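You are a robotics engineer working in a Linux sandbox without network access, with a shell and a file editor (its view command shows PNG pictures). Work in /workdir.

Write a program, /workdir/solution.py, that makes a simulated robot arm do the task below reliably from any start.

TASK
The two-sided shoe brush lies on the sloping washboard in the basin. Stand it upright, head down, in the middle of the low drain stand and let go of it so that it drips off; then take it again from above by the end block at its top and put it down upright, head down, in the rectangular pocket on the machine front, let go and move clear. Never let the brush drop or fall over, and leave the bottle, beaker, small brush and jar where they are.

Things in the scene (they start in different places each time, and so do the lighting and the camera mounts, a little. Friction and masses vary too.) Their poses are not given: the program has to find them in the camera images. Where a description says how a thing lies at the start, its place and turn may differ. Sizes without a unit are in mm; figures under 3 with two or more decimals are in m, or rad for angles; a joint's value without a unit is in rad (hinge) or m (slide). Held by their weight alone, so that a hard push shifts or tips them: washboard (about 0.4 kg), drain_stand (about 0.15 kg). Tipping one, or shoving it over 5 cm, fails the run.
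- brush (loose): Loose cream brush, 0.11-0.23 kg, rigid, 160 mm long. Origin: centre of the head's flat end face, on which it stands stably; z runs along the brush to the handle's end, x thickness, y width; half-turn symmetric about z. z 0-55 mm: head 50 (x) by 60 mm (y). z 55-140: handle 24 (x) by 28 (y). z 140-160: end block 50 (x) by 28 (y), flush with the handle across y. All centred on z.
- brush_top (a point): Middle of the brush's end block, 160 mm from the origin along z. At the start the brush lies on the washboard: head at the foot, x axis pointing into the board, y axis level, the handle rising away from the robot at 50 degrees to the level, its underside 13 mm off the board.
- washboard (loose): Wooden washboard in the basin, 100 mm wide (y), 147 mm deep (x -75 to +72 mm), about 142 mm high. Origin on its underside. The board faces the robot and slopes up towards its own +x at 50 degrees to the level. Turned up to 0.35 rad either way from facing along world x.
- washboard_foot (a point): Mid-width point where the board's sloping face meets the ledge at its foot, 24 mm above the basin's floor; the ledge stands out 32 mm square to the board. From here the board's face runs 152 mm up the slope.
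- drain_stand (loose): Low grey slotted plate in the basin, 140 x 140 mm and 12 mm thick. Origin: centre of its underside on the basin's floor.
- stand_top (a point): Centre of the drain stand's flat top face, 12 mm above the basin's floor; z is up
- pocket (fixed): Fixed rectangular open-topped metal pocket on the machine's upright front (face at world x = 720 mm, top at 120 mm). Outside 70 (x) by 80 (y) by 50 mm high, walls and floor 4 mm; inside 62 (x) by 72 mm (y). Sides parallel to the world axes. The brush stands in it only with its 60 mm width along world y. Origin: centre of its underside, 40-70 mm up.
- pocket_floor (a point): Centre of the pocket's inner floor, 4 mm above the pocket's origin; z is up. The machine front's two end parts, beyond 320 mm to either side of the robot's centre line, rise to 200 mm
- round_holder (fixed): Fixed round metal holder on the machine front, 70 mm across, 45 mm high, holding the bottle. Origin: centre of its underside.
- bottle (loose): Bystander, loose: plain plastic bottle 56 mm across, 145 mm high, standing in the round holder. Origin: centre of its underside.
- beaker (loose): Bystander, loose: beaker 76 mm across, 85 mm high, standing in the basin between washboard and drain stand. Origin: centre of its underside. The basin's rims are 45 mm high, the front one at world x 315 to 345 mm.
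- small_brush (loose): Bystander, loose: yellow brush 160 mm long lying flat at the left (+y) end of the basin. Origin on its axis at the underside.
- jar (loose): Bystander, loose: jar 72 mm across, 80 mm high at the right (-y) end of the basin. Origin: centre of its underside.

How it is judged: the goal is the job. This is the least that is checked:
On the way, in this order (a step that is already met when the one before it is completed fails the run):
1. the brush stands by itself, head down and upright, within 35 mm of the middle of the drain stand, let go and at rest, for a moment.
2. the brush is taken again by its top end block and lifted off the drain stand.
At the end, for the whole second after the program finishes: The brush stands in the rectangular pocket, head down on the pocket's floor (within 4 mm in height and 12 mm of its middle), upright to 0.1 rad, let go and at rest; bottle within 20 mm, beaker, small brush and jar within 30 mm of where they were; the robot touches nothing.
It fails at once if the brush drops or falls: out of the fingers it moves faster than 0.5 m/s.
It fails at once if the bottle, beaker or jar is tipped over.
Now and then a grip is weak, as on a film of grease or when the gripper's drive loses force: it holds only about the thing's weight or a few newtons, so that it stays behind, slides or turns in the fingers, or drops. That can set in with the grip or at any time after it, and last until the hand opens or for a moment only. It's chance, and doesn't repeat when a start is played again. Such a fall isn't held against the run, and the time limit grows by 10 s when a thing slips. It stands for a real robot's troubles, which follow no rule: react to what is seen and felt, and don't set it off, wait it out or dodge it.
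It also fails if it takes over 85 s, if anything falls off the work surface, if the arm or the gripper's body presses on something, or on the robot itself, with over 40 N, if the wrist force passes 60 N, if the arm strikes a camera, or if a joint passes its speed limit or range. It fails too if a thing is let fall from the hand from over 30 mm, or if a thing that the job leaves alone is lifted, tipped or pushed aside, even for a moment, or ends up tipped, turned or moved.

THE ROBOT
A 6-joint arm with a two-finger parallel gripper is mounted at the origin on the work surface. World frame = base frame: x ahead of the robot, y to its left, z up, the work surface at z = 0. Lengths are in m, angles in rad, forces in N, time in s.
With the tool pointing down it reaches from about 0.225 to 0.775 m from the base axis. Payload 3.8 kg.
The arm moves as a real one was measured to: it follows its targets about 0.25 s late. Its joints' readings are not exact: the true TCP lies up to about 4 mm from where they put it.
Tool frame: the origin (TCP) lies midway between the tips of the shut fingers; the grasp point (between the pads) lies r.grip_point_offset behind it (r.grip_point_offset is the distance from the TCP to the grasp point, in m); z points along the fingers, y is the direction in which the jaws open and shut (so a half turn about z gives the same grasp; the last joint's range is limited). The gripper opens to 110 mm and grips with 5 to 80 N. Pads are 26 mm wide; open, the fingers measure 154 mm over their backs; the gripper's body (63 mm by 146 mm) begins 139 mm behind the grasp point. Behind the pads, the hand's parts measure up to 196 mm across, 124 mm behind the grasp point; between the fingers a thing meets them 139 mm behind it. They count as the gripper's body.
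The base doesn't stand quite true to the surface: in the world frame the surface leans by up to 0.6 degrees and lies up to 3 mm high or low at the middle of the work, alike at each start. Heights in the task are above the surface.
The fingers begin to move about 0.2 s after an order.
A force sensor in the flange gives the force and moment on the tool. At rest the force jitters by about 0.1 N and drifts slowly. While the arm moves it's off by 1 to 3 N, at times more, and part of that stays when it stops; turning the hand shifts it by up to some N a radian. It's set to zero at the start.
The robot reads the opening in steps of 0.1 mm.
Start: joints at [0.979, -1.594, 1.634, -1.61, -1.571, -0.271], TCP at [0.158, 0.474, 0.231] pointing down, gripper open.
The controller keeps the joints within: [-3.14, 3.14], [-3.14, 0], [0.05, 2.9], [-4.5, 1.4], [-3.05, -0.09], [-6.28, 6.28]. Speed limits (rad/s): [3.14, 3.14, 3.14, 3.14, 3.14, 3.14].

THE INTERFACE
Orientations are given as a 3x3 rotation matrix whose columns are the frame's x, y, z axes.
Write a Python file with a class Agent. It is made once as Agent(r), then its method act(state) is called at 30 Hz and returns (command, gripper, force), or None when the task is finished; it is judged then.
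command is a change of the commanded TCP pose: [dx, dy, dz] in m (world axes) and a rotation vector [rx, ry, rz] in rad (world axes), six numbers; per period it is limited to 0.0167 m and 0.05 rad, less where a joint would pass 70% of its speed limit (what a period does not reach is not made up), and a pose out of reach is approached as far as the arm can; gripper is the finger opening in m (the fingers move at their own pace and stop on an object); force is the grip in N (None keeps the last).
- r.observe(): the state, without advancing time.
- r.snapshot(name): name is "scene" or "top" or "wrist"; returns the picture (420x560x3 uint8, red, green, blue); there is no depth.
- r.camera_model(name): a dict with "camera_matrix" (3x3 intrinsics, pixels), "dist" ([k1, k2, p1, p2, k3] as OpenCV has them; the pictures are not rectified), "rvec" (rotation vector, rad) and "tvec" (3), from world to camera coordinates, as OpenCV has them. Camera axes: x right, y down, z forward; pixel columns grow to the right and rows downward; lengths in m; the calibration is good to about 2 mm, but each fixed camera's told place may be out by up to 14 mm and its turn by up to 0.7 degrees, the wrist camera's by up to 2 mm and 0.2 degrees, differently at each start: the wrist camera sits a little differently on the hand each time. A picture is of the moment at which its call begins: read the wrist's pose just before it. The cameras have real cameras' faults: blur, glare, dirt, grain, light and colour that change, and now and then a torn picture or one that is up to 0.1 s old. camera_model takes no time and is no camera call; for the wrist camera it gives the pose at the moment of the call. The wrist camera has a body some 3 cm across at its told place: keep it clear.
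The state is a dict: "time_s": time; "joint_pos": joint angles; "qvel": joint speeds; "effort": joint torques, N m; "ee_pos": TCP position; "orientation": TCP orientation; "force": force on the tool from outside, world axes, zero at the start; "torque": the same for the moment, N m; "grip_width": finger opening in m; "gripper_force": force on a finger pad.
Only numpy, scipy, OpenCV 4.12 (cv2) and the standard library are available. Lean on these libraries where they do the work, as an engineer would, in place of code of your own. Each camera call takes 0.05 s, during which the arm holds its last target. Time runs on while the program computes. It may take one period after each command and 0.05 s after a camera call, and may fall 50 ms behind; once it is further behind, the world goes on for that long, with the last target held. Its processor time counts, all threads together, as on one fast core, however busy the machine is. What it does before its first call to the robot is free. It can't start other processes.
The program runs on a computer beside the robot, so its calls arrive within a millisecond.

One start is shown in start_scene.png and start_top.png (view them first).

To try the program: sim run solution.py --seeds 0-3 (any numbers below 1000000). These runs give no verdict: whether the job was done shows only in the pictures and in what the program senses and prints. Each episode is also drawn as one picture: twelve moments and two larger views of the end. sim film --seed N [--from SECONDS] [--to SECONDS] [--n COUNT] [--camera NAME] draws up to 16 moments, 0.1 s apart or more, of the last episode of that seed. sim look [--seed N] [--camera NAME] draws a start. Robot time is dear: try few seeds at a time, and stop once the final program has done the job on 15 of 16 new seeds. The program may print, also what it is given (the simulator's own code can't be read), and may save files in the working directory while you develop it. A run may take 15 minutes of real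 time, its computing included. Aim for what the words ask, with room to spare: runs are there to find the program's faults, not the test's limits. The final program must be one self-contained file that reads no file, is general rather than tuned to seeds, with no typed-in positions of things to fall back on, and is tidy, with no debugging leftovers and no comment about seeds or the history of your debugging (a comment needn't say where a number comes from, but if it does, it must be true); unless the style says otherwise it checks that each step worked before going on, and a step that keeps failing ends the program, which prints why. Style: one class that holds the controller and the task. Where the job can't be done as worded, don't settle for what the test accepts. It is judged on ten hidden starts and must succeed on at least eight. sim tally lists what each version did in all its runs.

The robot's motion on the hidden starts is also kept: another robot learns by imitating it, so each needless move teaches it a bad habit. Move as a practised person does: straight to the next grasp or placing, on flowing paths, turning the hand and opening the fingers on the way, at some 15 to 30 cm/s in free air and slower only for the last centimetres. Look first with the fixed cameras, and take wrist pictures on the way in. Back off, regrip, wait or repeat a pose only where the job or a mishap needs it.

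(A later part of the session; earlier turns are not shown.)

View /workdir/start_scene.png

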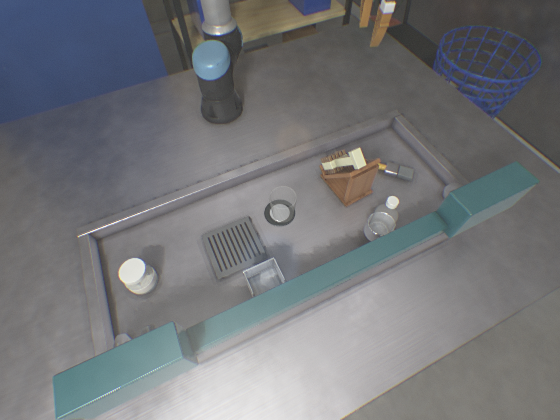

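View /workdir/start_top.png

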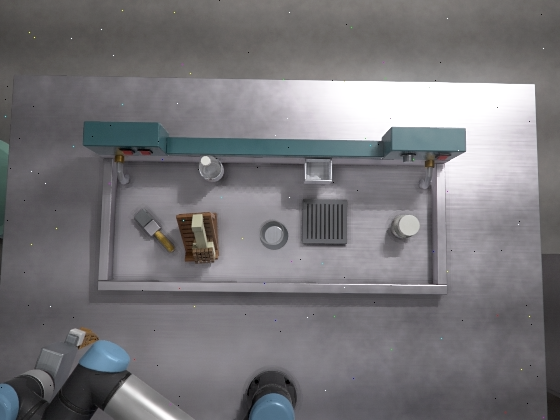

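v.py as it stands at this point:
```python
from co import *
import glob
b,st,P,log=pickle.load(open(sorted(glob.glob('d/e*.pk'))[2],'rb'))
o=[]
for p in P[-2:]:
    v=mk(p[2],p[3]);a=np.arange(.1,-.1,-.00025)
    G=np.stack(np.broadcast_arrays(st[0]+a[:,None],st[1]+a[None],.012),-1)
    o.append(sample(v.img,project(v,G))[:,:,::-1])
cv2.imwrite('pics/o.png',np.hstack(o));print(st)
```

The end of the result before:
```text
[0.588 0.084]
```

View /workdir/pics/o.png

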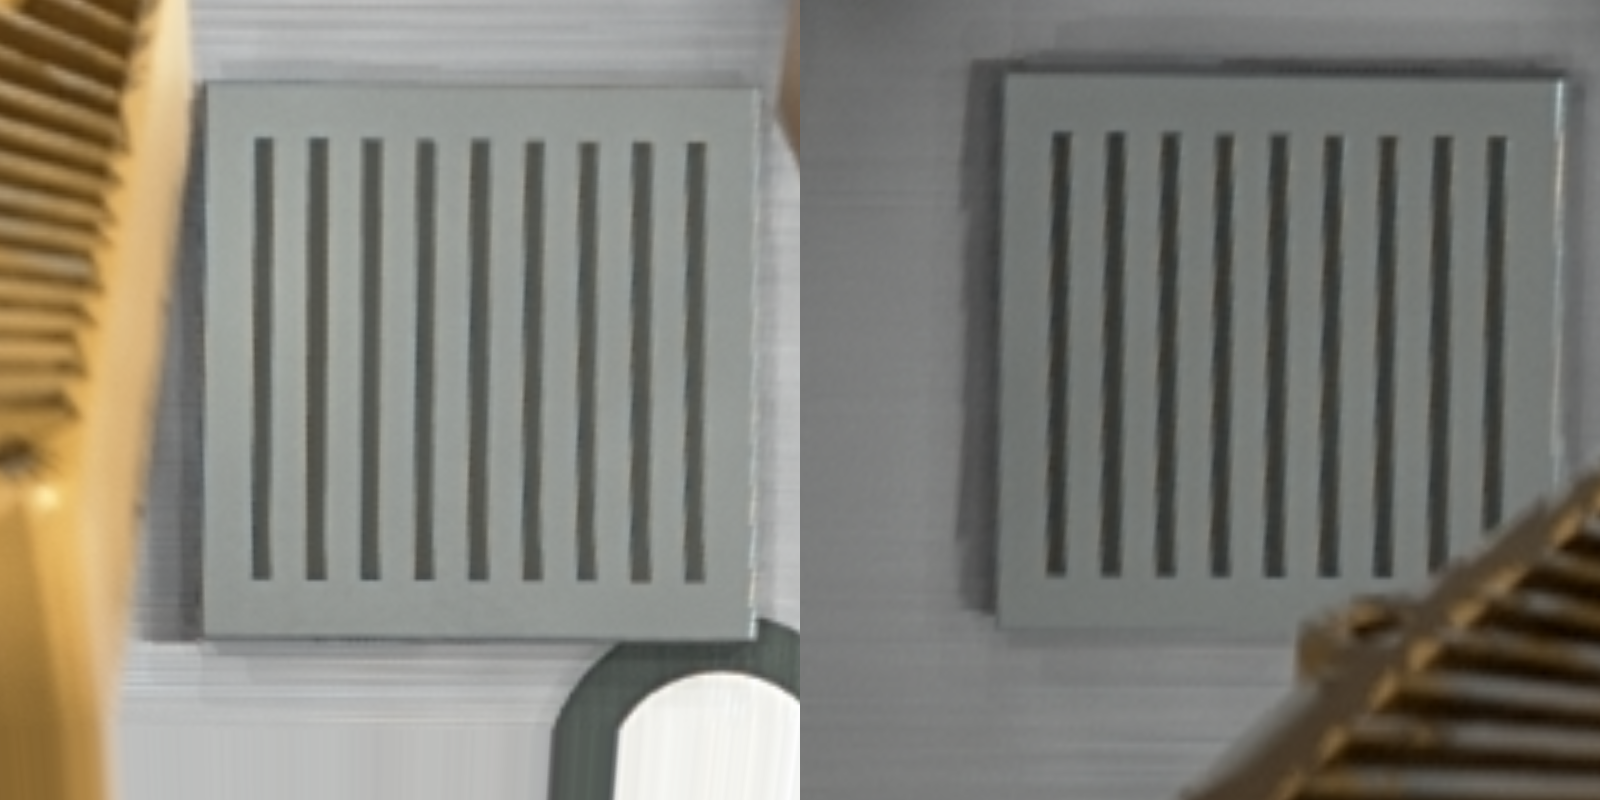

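```bash
cd /workdir; cat > solution.py <<'E'
"""Stand the shoe brush on the drain stand, then take it by its top and put it in the pocket.

The fixed cameras give first guesses; box models fitted to wrist pictures correct them on the
way in.  The hand's path is a sum of overlapping smooth strokes, so that corners and corrections
blend into one motion.  Lengths are in m, poses are 4x4 matrices, and a "posture" is the hand's
[x, y, z, yaw, pitch, roll], with all angles zero when it points down, camera away from the base.
"""
from types import SimpleNamespace

import cv2
import numpy as np
from scipy.spatial.transform import Rotation

cv2.setNumThreads(1)

# Boxes as (lower corner, upper corner) in the thing's own frame.
BRUSH_BODY = [((-.012, -.030, 0), (.012, .030, .055)),
              ((-.012, -.014, .055), (.012, .014, .140)),
              ((-.025, -.014, .140), (.025, .014, .160))]
BRISTLES = [((-.025, -.029, .001), (-.012, .029, .054)), ((.012, -.029, .001), (.025, .029, .054))]
BRUSH_MIDDLE = np.array([0, 0, .11])    # point about which the brush's pose is varied
BRUSH_LENGTH = .160
BOARD_LEAN = np.radians(40)             # of the brush on the washboard, from the vertical
BOARD_HEIGHT = .040                     # of the brush's origin on the washboard
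STAND_HEIGHT = .012
POCKET_X = .685
POCKET_RIM = .105                       # middle of the rim's range of heights
POCKET_DEPTH = .046
BASIN_X = np.arange(.33, .76, .002)     # grid of the plan views
BASIN_Y = np.arange(-.50, .50, .002)

DOWN = Rotation.from_euler("y", np.pi)
PERIOD = 1 / 30
SPEED, TURN_SPEED, ACCELERATION = .30, 1.1, .9
CARRY_HEIGHT = .165                     # of the brush's lowest point: above washboard and pocket
BOTTLE_FREE_X = .58                     # a carried brush nearer than this passes the bottle
GRIP_FORCE = 45.
OPENING = .075
TOUCH_FORCE = 3.5
MAX_MISHAPS = 4


class Mishap(Exception):
    """A step went wrong in a way that another try may mend."""


class Failure(Exception):
    """The job cannot go on."""


def make_pose(position, rotation=Rotation.identity()):
    pose = np.eye(4)
    pose[:3, :3], pose[:3, 3] = rotation.as_matrix(), position
    return pose


def transform(pose, points):
    return np.asarray(points) @ pose[:3, :3].T + pose[:3, 3]


def grid(*axes):
    return np.stack(np.meshgrid(*axes, indexing="ij"), -1).reshape(-1, len(axes))


def span(half, step):
    return np.arange(-round(half / step), round(half / step) + 1) * step


def unit(vectors):
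    return vectors / (np.linalg.norm(vectors, axis=-1, keepdims=True) + 1e-12)


def angle_between(pose, other):
    return Rotation.from_matrix(pose[:3, :3].T @ other[:3, :3]).magnitude()


def project(view, points):
    local = transform(view.from_world, points)
    flat = local[..., :2] / np.maximum(local[..., 2:], .02)
    r2 = np.minimum(flat[..., :1] ** 2 + flat[..., 1:] ** 2, 2)
    k1, k2, _, _, k3 = view.dist
    return flat * (1 + r2 * (k1 + r2 * (k2 + r2 * k3))) * np.diag(view.matrix)[:2] + view.matrix[:2, 2]


def sample(image, pixels):
    return cv2.remap(image, pixels.astype(np.float32), None, cv2.INTER_LINEAR,
                     borderMode=cv2.BORDER_REPLICATE)


def plan_view(view, image, height):
    """The picture redrawn on the basin's grid, as if all of it lay at the given height."""
    points = np.stack(np.broadcast_arrays(BASIN_X[:, None], BASIN_Y[None], height), -1)
    return sample(image, project(view, points))


def plan_peak(score):
    row, column = np.unravel_index(score.argmax(), score.shape)
    return np.array([BASIN_X[row], BASIN_Y[column]])


def box_solid(lower, upper, shrink=.0007):
    """A box as a convex solid: the points with normals @ point <= offsets."""
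    return np.vstack([np.eye(3), -np.eye(3)]), np.r_[upper, np.negative(lower)] - shrink


def blocked(eye, points, solids):
    """Which of the sight lines from the eye to the points pass through one of the solids."""
    hit = np.zeros(len(points), bool)
    for normals, offsets in solids:
        rate = (points - eye) @ normals.T + 1e-12
        crossing = (offsets - normals @ eye) / rate
        hit |= (np.where(rate < 0, crossing, 0).max(1).clip(0)
                < np.where(rate > 0, crossing, 1).min(1).clip(None, 1))
    return hit


def brush_edges():
    """Points on the brush body's edges, each with its direction and its two faces' normals."""
    rows = []
    for box in BRUSH_BODY:
        middle, half = np.mean(box, 0), np.ptp(box, axis=0) / 2
        for axis in range(3):
            along, first, second = np.roll(np.eye(3), -axis, 0)
            count = max(2, round(half[axis] / .002))
            for a, b, c in grid((np.arange(count) + .5) / count * 2 - 1, (-1, 1), (-1, 1)):
                point = middle + half * (a * along + b * first + c * second)
                if not any(np.all(point > np.add(other[0], -1e-4)) and np.all(point < np.add(other[1], 1e-4))
                           for other in BRUSH_BODY if other is not box):
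                    rows.append((point, along, b * first, c * second))
    return np.array(rows)


def pocket_edges():
    """The same for the outer and inner edges of the pocket's rim, about the rim's centre."""
    rows = []
    for half, outward in (((.035, .040, 0), 1), ((.031, .036, 0), -1)):
        for along, across in (np.eye(3)[[0, 1]], np.eye(3)[[1, 0]]):
            for a, b in grid(np.linspace(-.9, .9, 16), (-1, 1)):
                rows.append(((a * along + b * across) * half, along, (0, 0, 1), outward * b * across))
    return np.array(rows)


BRUSH_EDGES, POCKET_EDGES = brush_edges(), pocket_edges()
BODY_SOLIDS = [box_solid(*box) for box in BRUSH_BODY]
BRUSH_SOLIDS = BODY_SOLIDS + [box_solid(*box) for box in BRISTLES]


class Agent:
    def __init__(self, r):
        self.r = r
        self.state = None
        self.script = self._script()

    def act(self, state):
        self.state = state
        return next(self.script, None)

    # ------------------------------------------------------------------ seeing

    def _look(self, name, count=1):
        """Take a picture (the median of several from a fixed camera) with all that goes with it."""
        state, model = self.r.observe(), self.r.camera_model(name)
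        pictures = [self.r.snapshot(name) for _ in range(count)]
        return self._make_view(name, state, model, pictures[0] if count == 1 else np.median(pictures, 0))

    @staticmethod
    def _make_view(name, state, model, picture):
        view = SimpleNamespace(name=name, state=state, matrix=model["camera_matrix"], dist=model["dist"],
                               from_world=make_pose(model["tvec"], Rotation.from_rotvec(model["rvec"])),
                               tool=make_pose(state["ee_pos"], Rotation.from_matrix(state["orientation"])),
                               image=cv2.GaussianBlur(picture.astype(np.float32), (0, 0), .7))
        # Most of the basin is grey steel, which gives the white balance.
        if name == "wrist":
            steel = view.image[:260:8, ::8].reshape(-1, 3)
        else:
            steel = sample(view.image, project(view, grid(BASIN_X[:180:6], BASIN_Y[::8], [0]))[None])[0]
        steel = steel[steel.max(1) <= max(235, np.median(steel))] + 2
        view.grey = np.median(steel / steel.mean(1, keepdims=True), 0) * np.median(steel)
        return view

    @staticmethod
    def _colours(view):
        """Maps, from 0 to 1, of how cream and how wooden each pixel looks."""
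        red, green, blue = (channel / float(grey) + .08 for channel, grey
                            in zip(cv2.split(cv2.blur(view.image, (3, 3))), view.grey))
        total = red + green + blue
        redness, yellowness = (red - green) / total, (green - blue) / total
        cream = (np.clip(yellowness / .02 - .3, 0, 1) * np.clip(2 - abs(redness) / .02, 0, 1)
                 * np.clip(4 - yellowness / .04, 0, 1))
        return cream, np.clip(redness / .03 - .5, 0, 1)

    @staticmethod
    def _hidden(view, points, held=None):
        """Which world points are out of the picture, or behind the fingers or the held brush."""
        pixels = project(view, points)
        hidden = np.any((pixels < 4) | (pixels > np.subtract(view.image.shape[1::-1], 5)), 1)
        eye = np.linalg.inv(view.from_world)[:3, 3]
        gap = view.state["grip_width"] / 2
        fingers = [(np.array([(1, 0, 0), (-1, 0, 0), (0, -side, 0), (0, side, .42), (0, 0, -1)]),
                    np.array([.015, .015, -gap - .001, gap + .004, .16])) for side in (-1, 1)]
        for pose, solids in [(view.tool, fingers)] + ([] if held is None else [(view.tool @ held, BRUSH_SOLIDS)]):
            inverse = np.linalg.inv(pose)
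            hidden |= blocked(transform(inverse, eye), transform(inverse, points), solids)
        return hidden

    def _brush_outline(self, view, pose):
        """The brush's edge samples that the camera sees, and which of them are on its outline."""
        eye = np.linalg.inv(view.from_world @ pose)[:3, 3]
        facing = np.einsum("nij,nj->ni", BRUSH_EDGES[:, 2:], eye - BRUSH_EDGES[:, 0]) > 0
        edges, facing = BRUSH_EDGES[facing.any(1)], facing[facing.any(1)]
        seen = ~blocked(eye, edges[:, 0], BRUSH_SOLIDS) & ~self._hidden(view, transform(pose, edges[:, 0]))
        return edges[seen], ~facing[seen].all(1), eye

    def _search_brush(self, views, poses, shifts, margin=.004):
        """Of all poses moved by all shifts, the one with cream just inside its outline and not outside."""
        maps = [cream - .5 * wood for cream, wood in map(self._colours, views)]
        best = (-np.inf, poses[0])
        for pose in poses:
            score = np.zeros(len(shifts))
            for view, colour in zip(views, maps):
                edges, outline, eye = self._brush_outline(view, pose)
                points, along, first, second = edges[outline].transpose(1, 0, 2)
                out = unit(np.cross(along, points - eye))
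                out *= margin * np.sign(np.sum(out * (first + second), 1, keepdims=True))
                free = ~blocked(eye, eye + (points + out - eye) * 2, BODY_SOLIDS)
                if free.sum() < 8:
                    continue
                pairs = transform(pose, np.vstack([(points - out)[free], (points + out)[free]]))
                pixels = project(view, pairs)
                middle = pairs.mean(0)
                moved = project(view, middle + shifts) - project(view, middle)
                inside, outside = np.split(sample(colour, pixels + moved[:, None]), 2, 1)
                score += (inside - outside).sum(1) / (free.sum() + 15) / len(views)
            if score.max() > best[0]:
                best = (score.max(), make_pose(shifts[score.argmax()]) @ pose)
        return best

    @staticmethod
    def _profiles(view, pose, edges, reach):
        """Edge strength along the normals of projected edge samples, in half-pixel steps."""
        pixels = project(view, transform(pose, edges[:, 0]))
        along = unit(project(view, transform(pose, edges[:, 0] + .001 * edges[:, 1])) - pixels)
        normal = along[:, ::-1] * (1, -1)
        line = pixels[:, None] + span(reach + 1, .5)[:, None] * normal[:, None]
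        colours = sum(sample(view.image, line + step * along[:, None]) for step in (-1.5, 0, 1.5))
        strength = np.linalg.norm(colours[:, 2:] - colours[:, :-2], axis=2)
        return pixels, normal, strength / (colours.mean((1, 2))[:, None] + 30)

    def _fit(self, views, edges_of, pose, pivot, spread, reaches, axes=np.eye(3)):
        """Move a model onto the pictures' edges, expecting it within `spread` (three shifts, three
        turns about the pivot, along the given axes).  Returns the pose and the share of edges met."""
        centre, guess, spread = transform(pose, pivot), pose, np.asarray(spread, float)
        change, share = np.zeros(6), 0.
        for reach in reaches:
            slopes, errors, strong = [], [], []
            for view in views:
                edges = edges_of(view, pose)
                if len(edges) < 12:
                    continue
                pixels, normal, strength = self._profiles(view, pose, edges, reach)
                offsets, rows = span(reach, .5), np.arange(len(edges))
                before, here, after = strength[:, :-2], strength[:, 1:-1], strength[:, 2:]
                peaks = np.sqrt(here) * (here >= before) * (here >= after) * (1 - .5 * (offsets / reach) ** 2)
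                pick = peaks.argmax(1)
                a, b, c = before[rows, pick], here[rows, pick], after[rows, pick]
                errors.append(offsets[pick] + np.clip(.25 * (c - a) / np.maximum(2 * b - a - c, 1e-6), -.25, .25))
                strong.append(np.clip(b / .12, 0, 1) * (peaks.max(1) > 0))
                points = transform(pose, edges[:, 0])
                motions = [np.broadcast_to(axis, points.shape) for axis in axes.T]
                motions += [np.cross(axis, points - centre) for axis in axes.T]
                moved = project(view, points + 1e-4 * np.array(motions)) - pixels
                slopes.append(np.sum(moved * normal, 2).T / 1e-4)
            if not slopes:
                return guess, 0.
            slopes, errors, strong = np.vstack(slopes), np.concatenate(errors), np.concatenate(strong)
            step = np.zeros(6)
            for scale in reach * np.array([1, .6, .4, .3]):
                weight = strong / (1 + ((errors - slopes @ step) / scale) ** 2) ** 2 / 3
                step = np.linalg.solve(slopes.T * weight @ slopes + np.diag(spread ** -2),
                                       slopes.T * weight @ errors - change * spread ** -2)
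            change += step
            turn = Rotation.from_rotvec(axes @ change[3:])
            pose = make_pose(centre + axes @ change[:3] - turn.apply(centre), turn) @ guess
            share = np.mean((abs(errors - slopes @ step) < 1.2) & (strong > .35))
        return pose, share

    def _fit_brush(self, views, pose, spread, reaches=(5, 3, 2), axes=np.eye(3)):
        return self._fit(views, lambda view, at: self._brush_outline(view, at)[0],
                         pose, BRUSH_MIDDLE, spread, reaches, axes)

    def _find_brush_on_board(self, top):
        """First guess of the brush's pose: cream on the wood of the washboard, seen from above."""
        wood = plan_view(top, self._colours(top)[1], .08)
        board = plan_peak(cv2.blur(wood, (55, 70)))
        poses = [make_pose([*(board - .06 * np.array([np.cos(yaw), np.sin(yaw)])), BOARD_HEIGHT],
                           Rotation.from_euler("ZY", [yaw, BOARD_LEAN])) for yaw in span(.42, .06)]
        score, pose = self._search_brush([top], poses, grid(span(.033, .003), span(.033, .003), [0]), .006)
        if score < .1:
            raise Failure("the brush is not to be seen on the washboard")
        return self._fit_brush([top], pose, [.005, .005, 1e-4, 1e-3, 1e-3, .05], (2, 1.5))[0]

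    def _anchor(self, view, brush):
        """Shift a fixed camera so that it sees the brush where the wrist camera found it."""
        _, seen = self._search_brush([view], [brush], grid(span(.036, .002), span(.036, .002), [0]), .005)
        seen, _ = self._fit_brush([view], seen, [.003, .003, 1e-4, 1e-3, 1e-3, 1e-3], (2, 1.5))
        return make_pose(transform(seen, BRUSH_MIDDLE) - transform(brush, BRUSH_MIDDLE))

    def _find_stand(self, views):
        """Middle of the stand's top, from its nine dark slots."""
        x, y = span(.066, .002)[:, None], span(.066, .002)[None]
        slots = -np.cos(2 * np.pi * y / .0137) * (abs(x) < .056) * (abs(y) < 4.75 * .0137)
        score = 0
        for view in views:
            plan = plan_view(view, np.log(view.image.mean(2) + 10), STAND_HEIGHT)
            detail = cv2.blur(plan - cv2.blur(plan, (7, 1)), (1, 5))
            level = max(np.percentile(abs(detail), 90), .02)
            match = cv2.filter2D(np.clip(detail / level, -1, 1), -1, slots / abs(slots).sum())
            score = score + cv2.dilate(match, np.ones((1, 7))) * (1 if view.name == "top" else .5)
        score = cv2.blur(score, (7, 1))
        if score.max() < .45:
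            raise Failure("the drain stand is not to be seen")
        return np.r_[plan_peak(score), STAND_HEIGHT]

    def _find_pocket(self, views):
        """First guess of the middle of the pocket's rim: a front edge between two side edges."""
        score = 0
        for view in views:
            plan = plan_view(view, np.log(view.image.mean(2) + 10), POCKET_RIM)
            ridge = abs(cv2.Sobel(plan, -1, 0, 1)) - abs(cv2.Sobel(plan, -1, 1, 0))
            front = cv2.blur(cv2.dilate(np.clip(ridge, 0, .4), np.ones((3, 1))), (34, 1))
            side = cv2.blur(cv2.dilate(np.clip(-ridge, 0, .4), np.ones((1, 3))), (1, 26))
            match = np.cbrt(abs(np.roll(front, 17, 0) * np.roll(side, 19, 1) * np.roll(side, -19, 1)))
            score = score + (match if view.name == "top" else .7 * cv2.dilate(match, np.ones((15, 11))))
        score *= (abs(BASIN_X - POCKET_X) < .02)[:, None] * (abs(BASIN_Y) < .29)
        if score.max() < .25:
            raise Failure("the pocket is not to be seen")
        return np.r_[plan_peak(cv2.blur(score, (3, 3))), POCKET_RIM]

    def _fit_pocket(self, view, rim, held, doubt):
        """The middle of the pocket's rim in a wrist picture, searched within `doubt` of a guess."""
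        def edges_of(view, pose):
            return POCKET_EDGES[~self._hidden(view, transform(pose, POCKET_EDGES[:, 0]), held)]

        best = (0, None)
        for height in span(doubt[2], .005):
            pose = make_pose(rim + (0, 0, height))
            edges = edges_of(view, pose)
            if len(edges) < 50:
                continue
            shifts = grid(span(doubt[0], .001), span(doubt[1], .001), [0])
            pixels, normal, strength = self._profiles(view, pose, edges, 30)
            moved = project(view, pose[:3, 3] + shifts) - project(view, pose[:3, 3])
            index = np.rint(moved @ normal.T * 2).astype(int) + strength.shape[1] // 2
            found = np.sqrt(strength.clip(0, .3))[np.arange(len(edges)), index.clip(0, strength.shape[1] - 1)]
            score = found.mean(1)
            if score.max() > best[0]:
                best = (score.max(), make_pose(pose[:3, 3] + shifts[score.argmax()]))
        if best[1] is None:
            return rim, 0.
        pose, share = self._fit([view], edges_of, best[1], np.zeros(3), [.003, .003, .006, 1e-3, 1e-3, 3e-3], (2, 1.5))
        return pose[:3, 3], share
E
cat > t1.py <<'E'
from solution import *
import pickle,glob,time
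np.set_printoptions(precision=4,suppress=True,linewidth=170)
A=Agent(None)
def draw(v,pose,edges,c=None,S=3,half=80):
    px=project(v,transform(pose,edges[:,0]));c=px.mean(0).astype(int) if c is None else c
    im=cv2.getRectSubPix(v.image,(2*half+1,2*half+1),(float(c[0]),float(c[1])))
    im=cv2.resize(np.clip(im*220/np.percentile(im,98),0,255).astype(np.uint8)[:,:,::-1],None,fx=S,fy=S,interpolation=cv2.INTER_CUBIC)
    for p in px: cv2.circle(im,tuple(int(round(x)) for x in ((p-c+half+.5)*S-.5)*4),4,(0,0,255),-1,cv2.LINE_AA,2)
    return im
def tile(L,n,f='pics/o.png'):
    L=L+[L[0]*0]*(-len(L)%n);cv2.imwrite(f,np.vstack([np.hstack(L[i:i+n]) for i in range(0,len(L),n)]))
if __name__=='__main__':
  L=[]
  for k,f in zip((5,4,3),sorted(glob.glob('d/e*.pk'))):
    d=pickle.load(open(f'd/p{k}.pk','rb'));V=[A._make_view(n,d['st'],d[n][0],np.median(d[n][1],0)) for n in('top','scene')]
    t=time.time();B=A._find_brush_on_board(V[0]);print('top',B[:3,3],Rotation.from_matrix(B[:3,:3]).as_euler('ZYX'),time.time()-t)
    P=pickle.load(open(f,'rb'))[2]
    for p in P[4:8]:
        t=time.time();v=A._make_view('wrist',*p[1:])
        c=transform(B,BRUSH_MIDDLE)
        poses=[make_pose(c-Rotation.from_euler('z',a).apply(c),Rotation.from_euler('z',a))@B for a in span(.16,.08)]
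        s,b=A._search_brush([v],poses,grid(span(.03,.002),span(.03,.002),[0]));t1=time.time()
        b,sh=A._fit_brush([v],b,[.005,.005,.003,.01,.01,.08])
        print(p[0],round(s,2),round(sh,2),b[:3,3],transform(b,BRUSH_MIDDLE),Rotation.from_matrix(b[:3,:3]).as_euler('ZYX'),round(t1-t,3),round(time.time()-t1,3))
        L.append(draw(v,b,A._brush_outline(v,b)[0]))
    for w in V:
        a=A._anchor(w,b);w.from_world=w.from_world@a;print(a[:3,3])
    t=time.time();rim=A._find_pocket(V);print(A._find_stand(V),rim,time.time()-t)
    for p in P[-1:]:
        v=A._make_view('wrist',*p[1:]);t=time.time();r,sh=A._fit_pocket(v,rim,None,[.012,.014,.02]);print(r,sh,time.time()-t)
        L.append(draw(v,make_pose(r),POCKET_EDGES))
  tile(L,5)
  for k in range(12):
    d=pickle.load(open(f'd/p{k}.pk','rb'));V=[A._make_view(n,d['st'],d[n][0],np.median(d[n][1],0)) for n in('top','scene')]
    B=A._find_brush_on_board(V[0]);a=A._anchor(V[1],B);V[1].from_world=V[1].from_world@a
    print(k,B[:3,3],Rotation.from_matrix(B[:3,:3]).as_euler('ZYX')[:1],a[:2,3],A._find_stand(V),A._find_pocket(V))
E
OMP_NUM_THREADS=1 python3 t1.py
```

View /workdir/pics/o.png

```text
Traceback (most recent call last):
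  File "/workdir/t1.py", line 4, in <module>
    A=Agent(None)
  File "/workdir/solution.py", line 152, in __init__
    self.script = self._script()
                  ^^^^^^^^^^^^
AttributeError: 'Agent' object has no attribute '_script'
```

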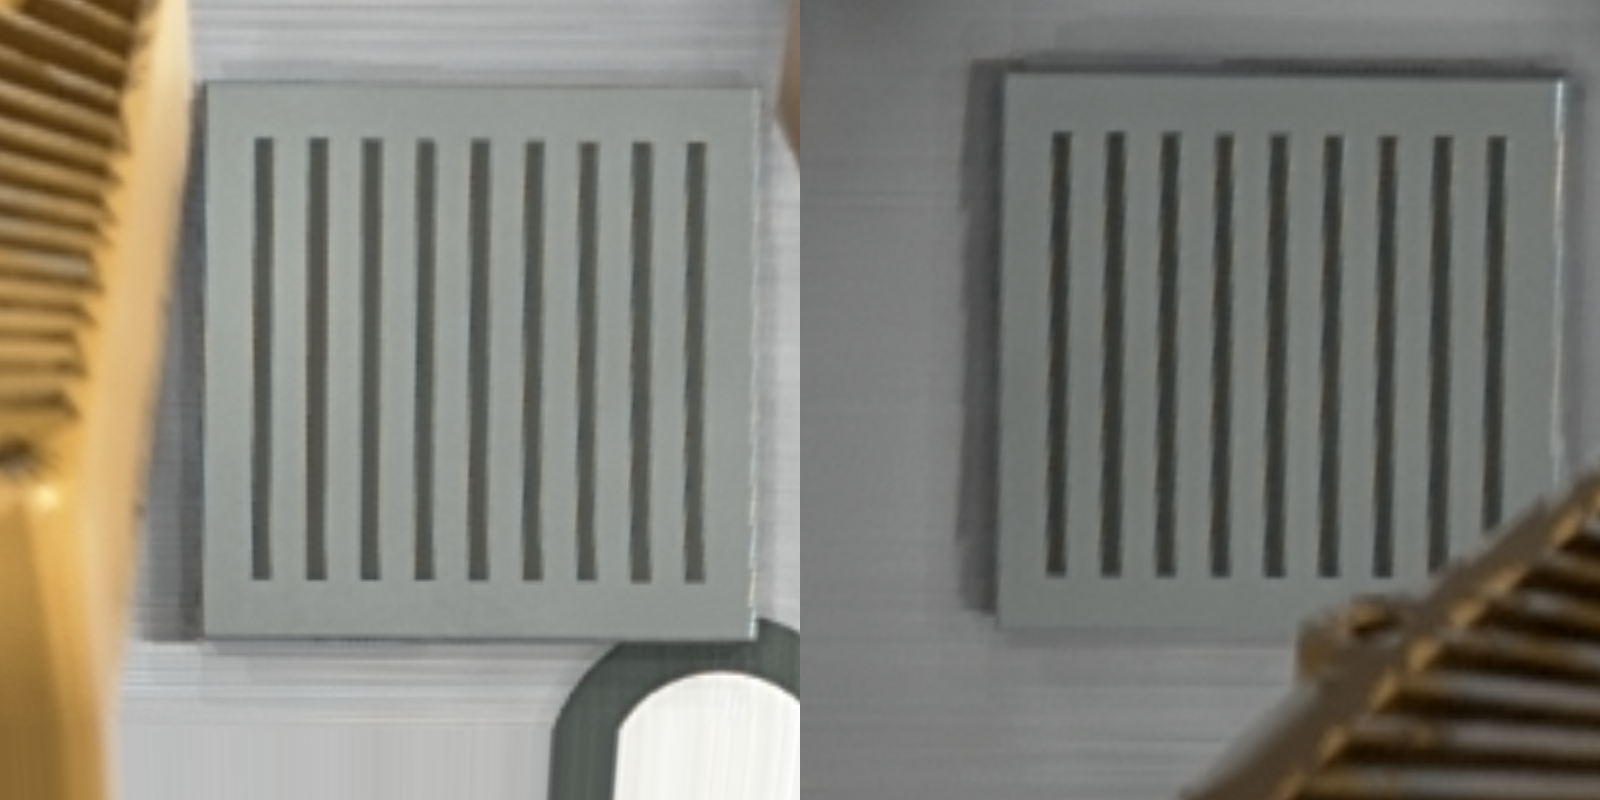

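```bash
cd /workdir; sed -i 's/^A=Agent(None)/A=Agent.__new__(Agent)/' t1.py; OMP_NUM_THREADS=1 python3 t1.py
```

View /workdir/pics/o.png

```text
top [0.4684 0.1201 0.04  ] [-0.0789  0.6981  0.    ] 0.07040548324584961
mv 1.01 0.57 [0.4691 0.1228 0.0395] [0.539  0.1116 0.1236] [-0.1649  0.6997 -0.0035] 0.034 0.005
mv 1.11 0.78 [0.4693 0.1223 0.0413] [0.5398 0.1145 0.1254] [-0.0977  0.7015  0.008 ] 0.026 0.004
hi 1.04 0.78 [0.4697 0.1217 0.0411] [0.5404 0.1149 0.1251] [-0.0922  0.701   0.0027] 0.024 0.004
lo 1.06 0.83 [0.4702 0.1216 0.0423] [0.5407 0.1148 0.1264] [-0.1003  0.7004 -0.0031] 0.022 0.004
[-0.0014 -0.0008 -0.    ]
[-0.0018 -0.0033  0.    ]
[ 0.588 -0.102  0.012] [0.682 0.188 0.105] 0.05305981636047363
[0.6872 0.1854 0.1178] 0.984251968503937 0.02283620834350586
top [0.4411 0.145  0.04  ] [0.1056 0.6981 0.    ] 0.05424165725708008
mv 1.08 0.49 [0.439  0.1525 0.0398] [0.5095 0.1603 0.1239] [ 0.1063  0.7002 -0.0017] 0.025 0.004
mv 1.12 0.83 [0.4392 0.1584 0.0414] [0.51   0.1624 0.1256] [0.067  0.6997 0.0072] 0.024 0.004
hi 1.0 0.84 [0.4395 0.1581 0.0407] [0.5099 0.1628 0.1251] [0.0725 0.6964 0.004 ] 0.025 0.004
lo 1.02 0.79 [0.4397 0.158  0.0419] [0.5102 0.1626 0.1262] [0.0724 0.6972 0.0051] 0.022 0.004
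[ 0.0017 -0.0107 -0.    ]
[ 0.0037 -0.0026  0.    ]
[ 0.466 -0.134  0.012] [0.684 0.17  0.105] 0.0530850887298584
[0.6852 0.1652 0.1215] 0.9921875 0.02234339714050293
top [ 0.4587 -0.2362  0.04  ] [-0.4059  0.6981 -0.    ] 0.05143904685974121
mv 0.83 0.35 [ 0.4724 -0.2238  0.0401] [ 0.5309 -0.2633  0.1244] [-0.5925  0.6968  0.001 ] 0.026 0.004
mv 0.74 0.31 [ 0.4748 -0.2386  0.0396] [ 0.5348 -0.2758  0.124 ] [-0.5572  0.6964 -0.0016] 0.026 0.005
hi 0.96 0.61 [ 0.4765 -0.2198  0.0402] [ 0.5339 -0.2612  0.1244] [-0.6215  0.6986  0.0019] 0.023 0.004
lo 0.95 0.64 [ 0.4772 -0.2192  0.0391] [ 0.5324 -0.2632  0.1234] [-0.6704  0.6969  0.0014] 0.022 0.004
[-0.0119  0.0055 -0.    ]
[-0.0116 -0.0004  0.    ]
[0.596 0.06  0.012] [ 0.686 -0.176  0.105] 0.049161434173583984
[ 0.685  -0.1786  0.1001] 0.96875 0.02225804328918457
0 [ 0.4519 -0.1611  0.04  ] [-0.4675] [-0.0198 -0.003 ] [0.582 0.156 0.012] [0.692 0.158 0.105]
1 [0.497 0.266 0.04 ] [0.1178] [ 0.0156 -0.0218] [ 0.594 -0.166  0.012] [ 0.672 -0.15   0.105]
2 [ 0.5243 -0.2343  0.04  ] [-0.3113] [-0.0141  0.0087] [0.484 0.13  0.012] [ 0.694 -0.144  0.105]
3 [ 0.4587 -0.2362  0.04  ] [-0.4059] [-0.     -0.0084] [0.588 0.074 0.012] [ 0.674 -0.172  0.105]
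4 [0.4411 0.145  0.04  ] [0.1056] [0.0007 0.009 ] [ 0.466 -0.144  0.012] [0.686 0.16  0.105]
5 [0.4684 0.1201 0.04  ] [-0.0789] [-0.0022 -0.0027] [ 0.586 -0.102  0.012] [0.68  0.186 0.105]
6 [ 0.538  -0.2185  0.04  ] [-0.4547] [0.0067 0.007 ] [0.594 0.276 0.012] [ 0.682 -0.094  0.105]
7 [0.5275 0.3476 0.04  ] [-0.3541] [-0.0044  0.0112] [ 0.558 -0.106  0.012] [0.682 0.134 0.105]
8 [ 0.5201 -0.0283  0.04  ] [0.1117] [0.0134 0.0022] [0.522 0.17  0.012] [0.686 0.164 0.105]
9 [ 0.4804 -0.2173  0.04  ] [-0.245] [0.0044 0.0058] [0.504 0.176 0.012] [ 0.682 -0.178  0.105]
10 [ 0.4043 -0.1991  0.04  ] [-0.0507] [ 0.0085 -0.0081] [0.55  0.212 0.012] [ 0.674 -0.092  0.105]
11 [0.4236 0.29   0.04  ] [0.4669] [-0.0271  0.0026] [ 0.638 -0.282  0.012] [ 0.702 -0.154  0.105]
```

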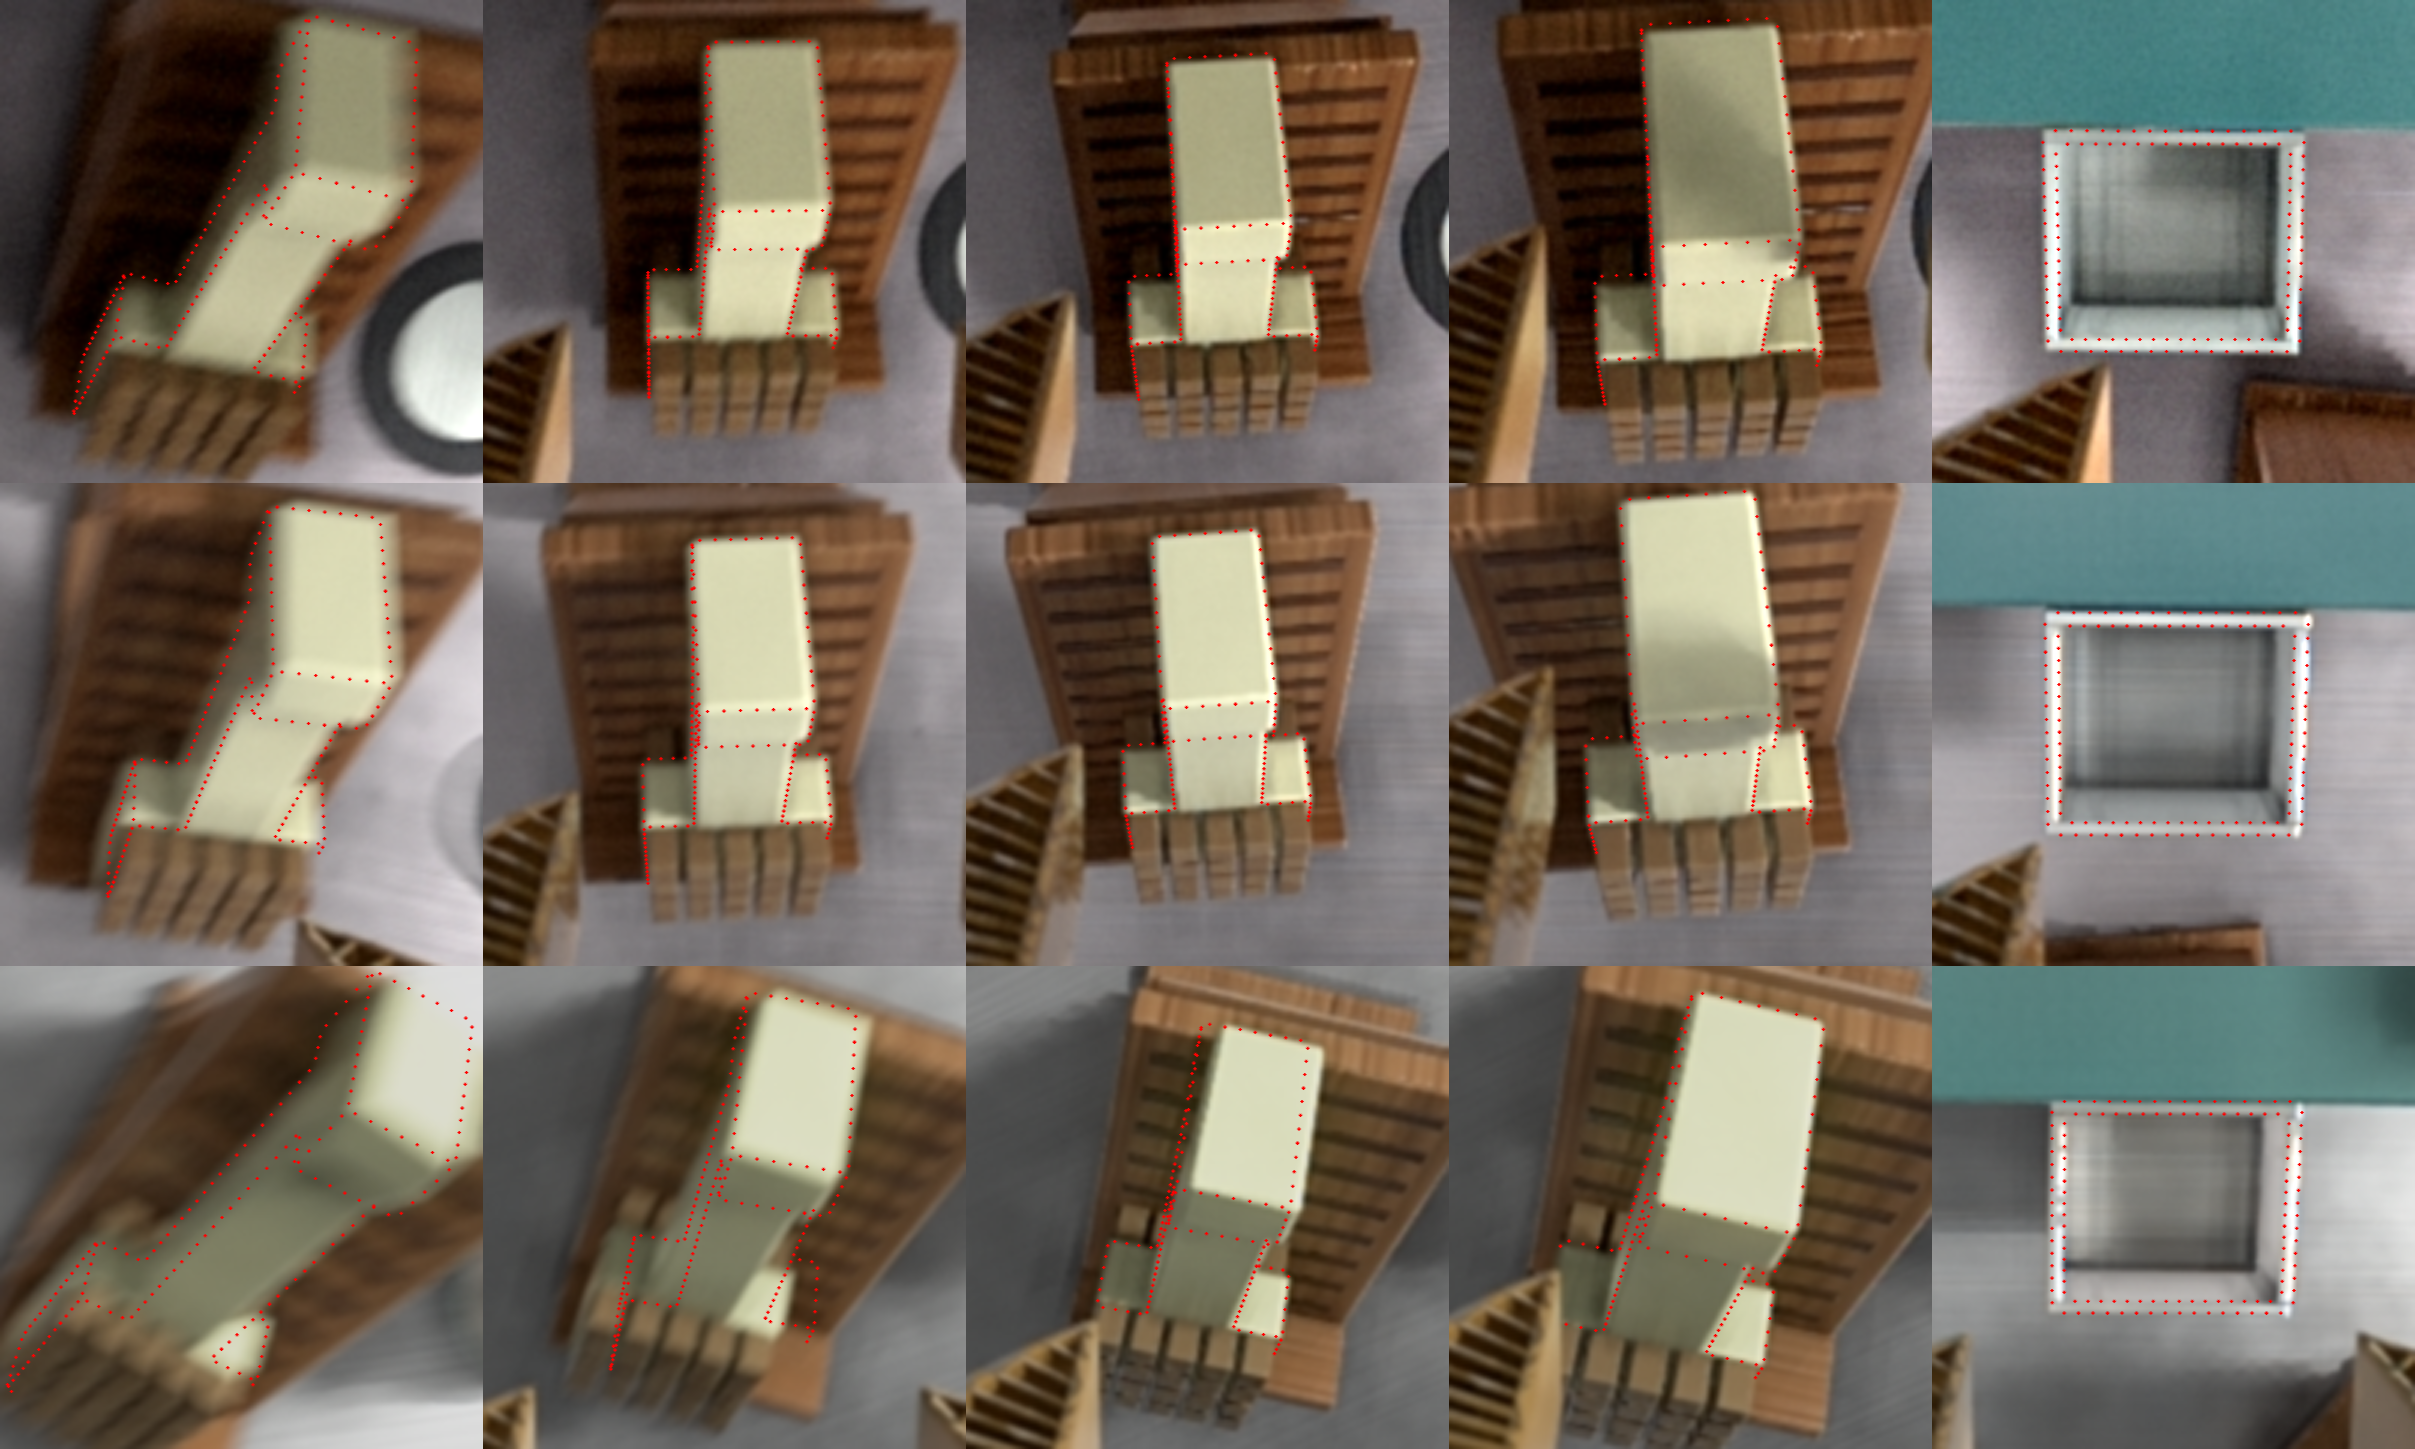

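```bash
cd /workdir; python3 - <<'E'
s=open('solution.py').read()
s=s.replace("for yaw in span(.42, .06)]","for yaw in span(1.05, .07)]")
s=s.replace("score = score + cv2.dilate(match, np.ones((1, 7))) * (1 if view.name == \"top\" else .5)\n        score = cv2.blur(score, (7, 1))\n",
"score = score + (match if view.name == \"top\" else .5 * cv2.dilate(match, np.ones((5, 7))))\n")
s=s.replace('''        self.state = None
        self.script''','''        self.state = None
        self.opening = OPENING
        self.strokes = []       # moves under way; they add up
        self.base = None        # posture from which the strokes count
        self.goal = None        # posture at which they end
        self.sent = None        # pose commanded so far
        self.clock = 0.         # the strokes' time
        self.forces = []
        self.fixed = []         # the fixed cameras' first views
        self.anchors = None     # corrections to the fixed cameras' places
        self.brush = None       # pose where the brush rests, or last rested
        self.held = None        # its pose in the hand
        self.stand = None
        self.rim = None
        self.script''')
s=s.replace('''def project(view''','''def posture_to_pose(posture):
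    return make_pose(posture[:3], Rotation.from_euler("ZYX", posture[3:]) * DOWN)


def pose_to_posture(pose):
    return np.r_[pose[:3, 3], (Rotation.from_matrix(pose[:3, :3]) * DOWN).as_euler("ZYX")]


def hand_pose(state):
    return make_pose(state["ee_pos"], Rotation.from_matrix(state["orientation"]))


def lean(brush):
    return np.arccos(np.clip(brush[2, 2], -1, 1))


def turned(brush, rotvec):
    """The brush's pose turned about its middle."""
    turn, centre = Rotation.from_rotvec(rotvec), transform(brush, BRUSH_MIDDLE)
    return make_pose(centre - turn.apply(centre), turn) @ brush


def separation(brush, other):
    """How far apart two poses put the brush's ends and sides, at most."""
    points = [(0, 0, 0), (.025, 0, BRUSH_LENGTH), (-.025, 0, BRUSH_LENGTH)]
    return np.linalg.norm(transform(brush, points) - transform(other, points), axis=1).max()


def project(view''',1)
s=s.replace('''def angle_between(pose, other):
    return Rotation.from_matrix(pose[:3, :3].T @ other[:3, :3]).magnitude()


''','')
s=s.replace('tool=make_pose(state["ee_pos"], Rotation.from_matrix(state["orientation"])),','tool=hand_pose(state),')
s+='''
    def _sight_brush(self, view, guess, doubt):
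        """The resting brush in a wrist picture, searched within `doubt` of a guess, or None."""
        turns = span(min(8 * doubt, .24), .08)
        shifts = grid(span(doubt, .002), span(doubt, .002), [0])
        score, pose = self._search_brush([view], [turned(guess, (0, 0, turn)) for turn in turns], shifts)
        pose, share = self._fit_brush([view], pose, [.005, .005, .002, .004, .004, .1], (6, 4, 2))
        return pose if score > .3 and share > .45 else None

    def _sight_held(self, view):
        """The brush's pose in the hand, where it can slide and swing between the pads."""
        spread = [.003, .0005, .003, .003, .05, .003]
        pose, share = self._fit_brush([view], view.tool @ self.held, spread, (6, 4, 2), view.tool[:3, :3])
        return np.linalg.inv(view.tool) @ pose, share

    # ------------------------------------------------------------------ moving

    def _stroke(self, change, speed=SPEED, least=.35, bow=(0, 0, 0)):
        """Begin a smooth move by `change` of the posture, on top of those under way."""
        change = np.r_[change, np.zeros(6 - len(change))]
        length = np.linalg.norm(change[:3]) + np.linalg.norm(bow)
        duration = max(1.5 * length / speed, 1.5 * np.linalg.norm(change[3:]) / TURN_SPEED,
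                       np.sqrt(6 * length / ACCELERATION), least)
        self.strokes.append(SimpleNamespace(start=self.clock, duration=duration, change=change,
                                            bow=np.r_[bow, 0, 0, 0]))
        self.goal = self.goal + change

    def _posture(self):
        posture = self.base.copy()
        for stroke in self.strokes:
            phase = min((self.clock - stroke.start) / stroke.duration, 1)
            done = phase * phase * (3 - 2 * phase)
            posture += done * stroke.change + 4 * done * (1 - done) * stroke.bow
        return posture

    def _left(self):
        """Distance that the commanded position has still to go."""
        return np.linalg.norm((self.goal - self._posture())[:3])

    def _halt(self, posture):
        self.strokes, self.base, self.goal = [], posture.copy(), posture.copy()

    def _tick(self):
        """Send one period's command.  Time lost to the cameras is made up gently."""
        now = self.state["time_s"]
        self.clock = np.clip(now, max(self.clock, now - .15), np.inf) if not self.strokes else \\
            min(now, self.clock + 1.4 * PERIOD)
        pose = posture_to_pose(self._posture())
        shift = pose[:3, 3] - self.sent[:3, 3]
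        turn = Rotation.from_matrix(pose[:3, :3] @ self.sent[:3, :3].T).as_rotvec()
        shift *= min(1, .016 / (np.linalg.norm(shift) + 1e-9))
        turn *= min(1, .048 / (np.linalg.norm(turn) + 1e-9))
        self.sent = make_pose(self.sent[:3, 3] + shift,
                              Rotation.from_rotvec(turn) * Rotation.from_matrix(self.sent[:3, :3]))
        if all(self.clock >= stroke.start + stroke.duration for stroke in self.strokes):
            self._halt(self.goal)
        yield np.r_[shift, turn], self.opening, GRIP_FORCE
        self.forces = self.forces[-23:] + [self.state["force"]]

    def _push(self):
        """The force on the hand beyond what it read a moment ago."""
        return np.mean(self.forces[-2:], 0) - np.median(self.forces[:15], 0)

    def _until(self, done, watch=None, patience=8.):
        """Keep moving until `done()`, giving `watch` a wrist picture several times a second."""
        start = self.state["time_s"]
        looked = -np.inf
        while not done():
            if self.state["time_s"] > start + patience:
                raise Mishap("a move did not come to its end")
            if watch and self.state["time_s"] > looked + .2:
                looked = self.state["time_s"]
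                watch(self._look("wrist"))
            yield from self._tick()
            if self.held is not None and self.state["grip_width"] < .015:
                raise Mishap("the brush is out of the fingers")

    def _arrived(self, within=.002):
        return not self.strokes and np.linalg.norm(self.state["ee_pos"] - self.goal[:3]) < within

    def _pause(self, seconds):
        end = self.state["time_s"] + seconds
        yield from self._until(lambda: self.state["time_s"] >= end)

    # ------------------------------------------------------------------ the task

    def _grasp(self, brush):
        """The posture for taking the brush: upright by its end block, otherwise by its handle."""
        across, wide, axis = brush[:3, :3].T
        if lean(brush) < .2:
            yaw = np.arctan(-wide[0] / wide[1])
            return np.r_[transform(brush, (0, 0, .149)) - (0, 0, self.r.grip_point_offset), yaw, 0, 0]
        jaws, height = (wide, .118) if abs(wide[2]) < .7 else (across, .100)
        under = np.cross(axis, jaws)
        under *= -np.sign(under[2])
        slant = min(lean(brush), np.radians(55))
        along = np.sin(slant) * under - np.cos(slant) * axis
        ahead = -np.cos(slant) * under - np.sin(slant) * axis
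        pose = make_pose(transform(brush, (0, 0, height)) - .004 * under + self.r.grip_point_offset * along)
        pose[:3, :3] = np.c_[ahead, np.cross(along, ahead), along]
        return pose_to_posture(pose)

    def _placing(self, spot):
        """The posture in which the held brush stands upright on the spot."""
        axis = DOWN.apply(self.held[:3, 2])
        posture = np.array([0, 0, 0, 0, -np.arctan2(axis[0], axis[2]), 0])
        posture[:3] = spot - transform(posture_to_pose(posture), self.held[:3, 3])
        return posture

    def _take(self, doubt, clearance):
        """Come down on the resting brush from `clearance` above its grasp, and close the fingers."""
        grasp, sightings = self._grasp(self.brush), []

        def watch(view):
            nonlocal grasp
            pose = self._sight_brush(view, self.brush, doubt if len(sightings) < 2 else min(doubt, .012))
            if pose is None:
                return
            sightings.append(pose)
            recent = sightings[:-4:-1]
            self.brush = min(recent, key=lambda one: sum(separation(one, other) for other in recent))
            change = self._grasp(self.brush) - grasp
            if np.linalg.norm(change[:3]) > .0008 or np.linalg.norm(change[3:]) > .015:
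                self._stroke(change)
                grasp = grasp + change

        self.opening = OPENING
        self._stroke(grasp + (0, 0, clearance, 0, 0, 0) - self.goal)
        yield from self._until(lambda: self._left() < .09)
        yield from self._until(lambda: self._left() < .03 and sightings, watch, 3.)
        self._stroke((0, 0, -clearance), .14)
        yield from self._until(lambda: self._left() < .003, watch)
        yield from self._until(lambda: self._arrived(.004))
        self.opening = 0.
        if self.stand is None:
            yield from self._tick()
            yield from self._survey()
        yield from self._until(lambda: self.state["gripper_force"] > .6 * GRIP_FORCE or self.state["grip_width"] < .015, patience=2.)
        held = np.linalg.inv(hand_pose(self.state)) @ self.brush
        self.held = held

    def _survey(self):
        """True up the fixed cameras on the brush, then find the stand and the pocket."""
        self.anchors = {}
        for view in self.fixed:
            self.anchors[view.name] = self._anchor(view, self.brush)
            view.from_world = view.from_world @ self.anchors[view.name]
            yield from self._tick()
        self.stand = self._find_stand(self.fixed)
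        yield from self._tick()
        self.rim = self._find_pocket(self.fixed)

    def _put(self, into_pocket):
        """Carry the brush to the stand or the pocket, set it down upright and let go."""
        def spot():
            return self.rim - (0, 0, POCKET_DEPTH) if into_pocket else self.stand

        placing, rims = self._placing(spot()), []

        def watch(view):
            nonlocal placing
            self._sight_held(view)
            if into_pocket and np.linalg.norm((view.tool[:3, 3] - self.rim)[:2]) < .12:
                rim, share = self._fit_pocket(view, self.rim, self.held, (.012, .014, .02) if len(rims) < 3 else (.004, .004, .005))
                if share > .7:
                    rims.append(rim)
                    self.rim = np.median(rims[-3:], 0)
            change = self._placing(spot()) - placing
            if np.linalg.norm(change[:3]) > .001:
                self._stroke(change)
                placing = placing + change

        rise = CARRY_HEIGHT - spot()[2]
        self._stroke((0, 0, placing[2] + rise - self.goal[2]), .25)
        yield from self._until(lambda: self._left() < .06, watch)
        change = placing + (0, 0, rise, 0, 0, 0) - self.goal
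        middle = self.goal[0] + change[0] / 2
        bow = (min(BOTTLE_FREE_X - middle, 0) * .8 if abs(change[1]) > .1 else 0, 0, 0)
        self._stroke(change, bow=bow)
        yield from self._until(lambda: self._left() < .04, watch)
        if into_pocket:
            self._stroke((0, 0, POCKET_DEPTH + .012 - rise), .12)
            yield from self._until(lambda: self._left() < .004 and len(rims) > 1, watch)
            self._stroke((0, 0, -POCKET_DEPTH - .004), .08)
        else:
            self._stroke((0, 0, .008 - rise), .22)
        yield from self._until(lambda: self._left() < .003, watch)
        while self._push()[2] < TOUCH_FORCE and self.goal[2] > placing[2] - .015:
            self.base[2] -= .014 * PERIOD
            self.goal[2] -= .014 * PERIOD
            yield from self._tick()
        self._halt(np.r_[self.goal[:2], self.state["ee_pos"][2], self.goal[3:]])
        self.brush, self.held = hand_pose(self.state) @ self.held, None
        self.opening = OPENING
        yield from self._until(lambda: self.state["grip_width"] > .042)

    def _script(self):
        self.sent = hand_pose(self.state)
        self._halt(pose_to_posture(self.sent))
        self.fixed = [self._look("top", 3), self._look("scene", 3)]
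        self.brush = self._find_brush_on_board(self.fixed[0])
        yield from self._tick()
        yield from self._take(.03, .115)
        yield from self._put(False)
        yield from self._take(.008, .05)
        yield from self._put(True)
        self._stroke((0, 0, .085), .2)
        yield from self._until(lambda: self._arrived(.005))
        self._look("wrist")
'''
open('solution.py','w').write(s)
E
cat > devtail.py <<'E'

import pickle, os, traceback
np.set_printoptions(precision=4,suppress=True,linewidth=170)
_A=Agent
class Agent(_A):
    def __init__(s,r):
        super().__init__(r); s.L=[]; s.V=[]; s.EV=[]; s.ph='start'
    def _make_view(s,name,state,model,picture):
        s.V.append(dict(name=name,state=state,model=model,pic=picture.astype(np.uint8),held=s.held,brush=s.brush,rim=s.rim,ph=s.ph,res=[]))
        return _A._make_view(name,state,model,picture)
    def _sight_brush(s,*a,**k):
        o=super()._sight_brush(*a,**k);s.V[-1]['res'].append(('brush',o));return o
    def _sight_held(s,*a,**k):
        o=super()._sight_held(*a,**k);s.V[-1]['res'].append(('held',o));return o
    def _fit_pocket(s,*a,**k):
        o=super()._fit_pocket(*a,**k);s.V[-1]['res'].append(('pocket',o));return o
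    def _take(s,*a,**k):
        s.ph='take';s.EV.append((s.state['time_s'],'take'));return (yield from super()._take(*a,**k))
    def _put(s,*a,**k):
        s.ph='put';s.EV.append((s.state['time_s'],'put'));return (yield from super()._put(*a,**k))
    def act(s,st):
        try: o=super().act(st)
        except Exception: print(traceback.format_exc()[-700:]);o=None
        if o is not None and 'inject' in globals(): o=inject(s,st,o)
        if s.sent is not None: s.L.append([st['time_s'],*s.sent[:3,3],*st['ee_pos'],*st['force'],st['grip_width'],st['gripper_force'],s.opening,*st['qvel'],*st['torque']])
        if o is None:
            key='%03d_%03d'%tuple(abs(np.array(s.V[0]['model']['tvec'][:2]))*1e5%1000)
            pickle.dump(dict(L=np.array(s.L),V=s.V,EV=s.EV,stand=s.stand,rim=s.rim,brush=s.brush),open(f'd/r{key}.pk','wb'))
            print(key,[(round(t,1),e) for t,e in s.EV],'stand',s.stand,'rim',s.rim)
        return o
E
cat solution.py devtail.py > dev.py; sim run dev.py --seeds 3-4
```

```text
seed 3: ran (16.07 s)
  peaks (forces smoothed over 0.04 s; joint_speed as a share of its limit): {'wrist_N': 35.03, 'joint_speed': 0.4}
  printed:
    701_646 [(0.3, 'take'), (3.9, 'put'), (7.7, 'take'), (9.4, 'put')] stand [ 0.462 -0.136  0.012] rim [0.6827 0.1616 0.1046]
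seed 4: ran (20.3 s)
  peaks (forces smoothed over 0.04 s; joint_speed as a share of its limit): {'wrist_N': 7.85, 'joint_speed': 0.55}
  printed:
       try: o=super().act(st)
               ~~~~~~~~~~~^^^^
      File "/workdir/dev.py", line 193, in act
        return next(self.script, None)
      File "/workdir/dev.py", line 602, in _script
        yield from self._take(.008, .05)
      File "/workdir/dev.py", line 624, in _take
        s.ph='take';s.EV.append((s.state['time_s'],'take'));return (yield from super()._take(*a,**k))
                                                                    ^^^^^^^^^^^^^^^^^^^^^^^^^^^^^^^^
      File "/workdir/dev.py", line 530, in _take
        yield from self._until(lambda: self._arrived(.004))
      File "/workdir/dev.py", line 467, in _until
        raise Mishap("a move did not come to its end")
    program.Mishap: a move did not come to its end
    
    403_406 [(0.3, 'take'), (5.6, 'put'), (9.5, 'take')] stand [0.598 0.06  0.012] rim [ 0.688 -0.18   0.105]
seed 3 drawn, picture: /workdir/pics/film_17_3.png
seed 4 drawn, picture: /workdir/pics/film_17_4.png
2 run
```

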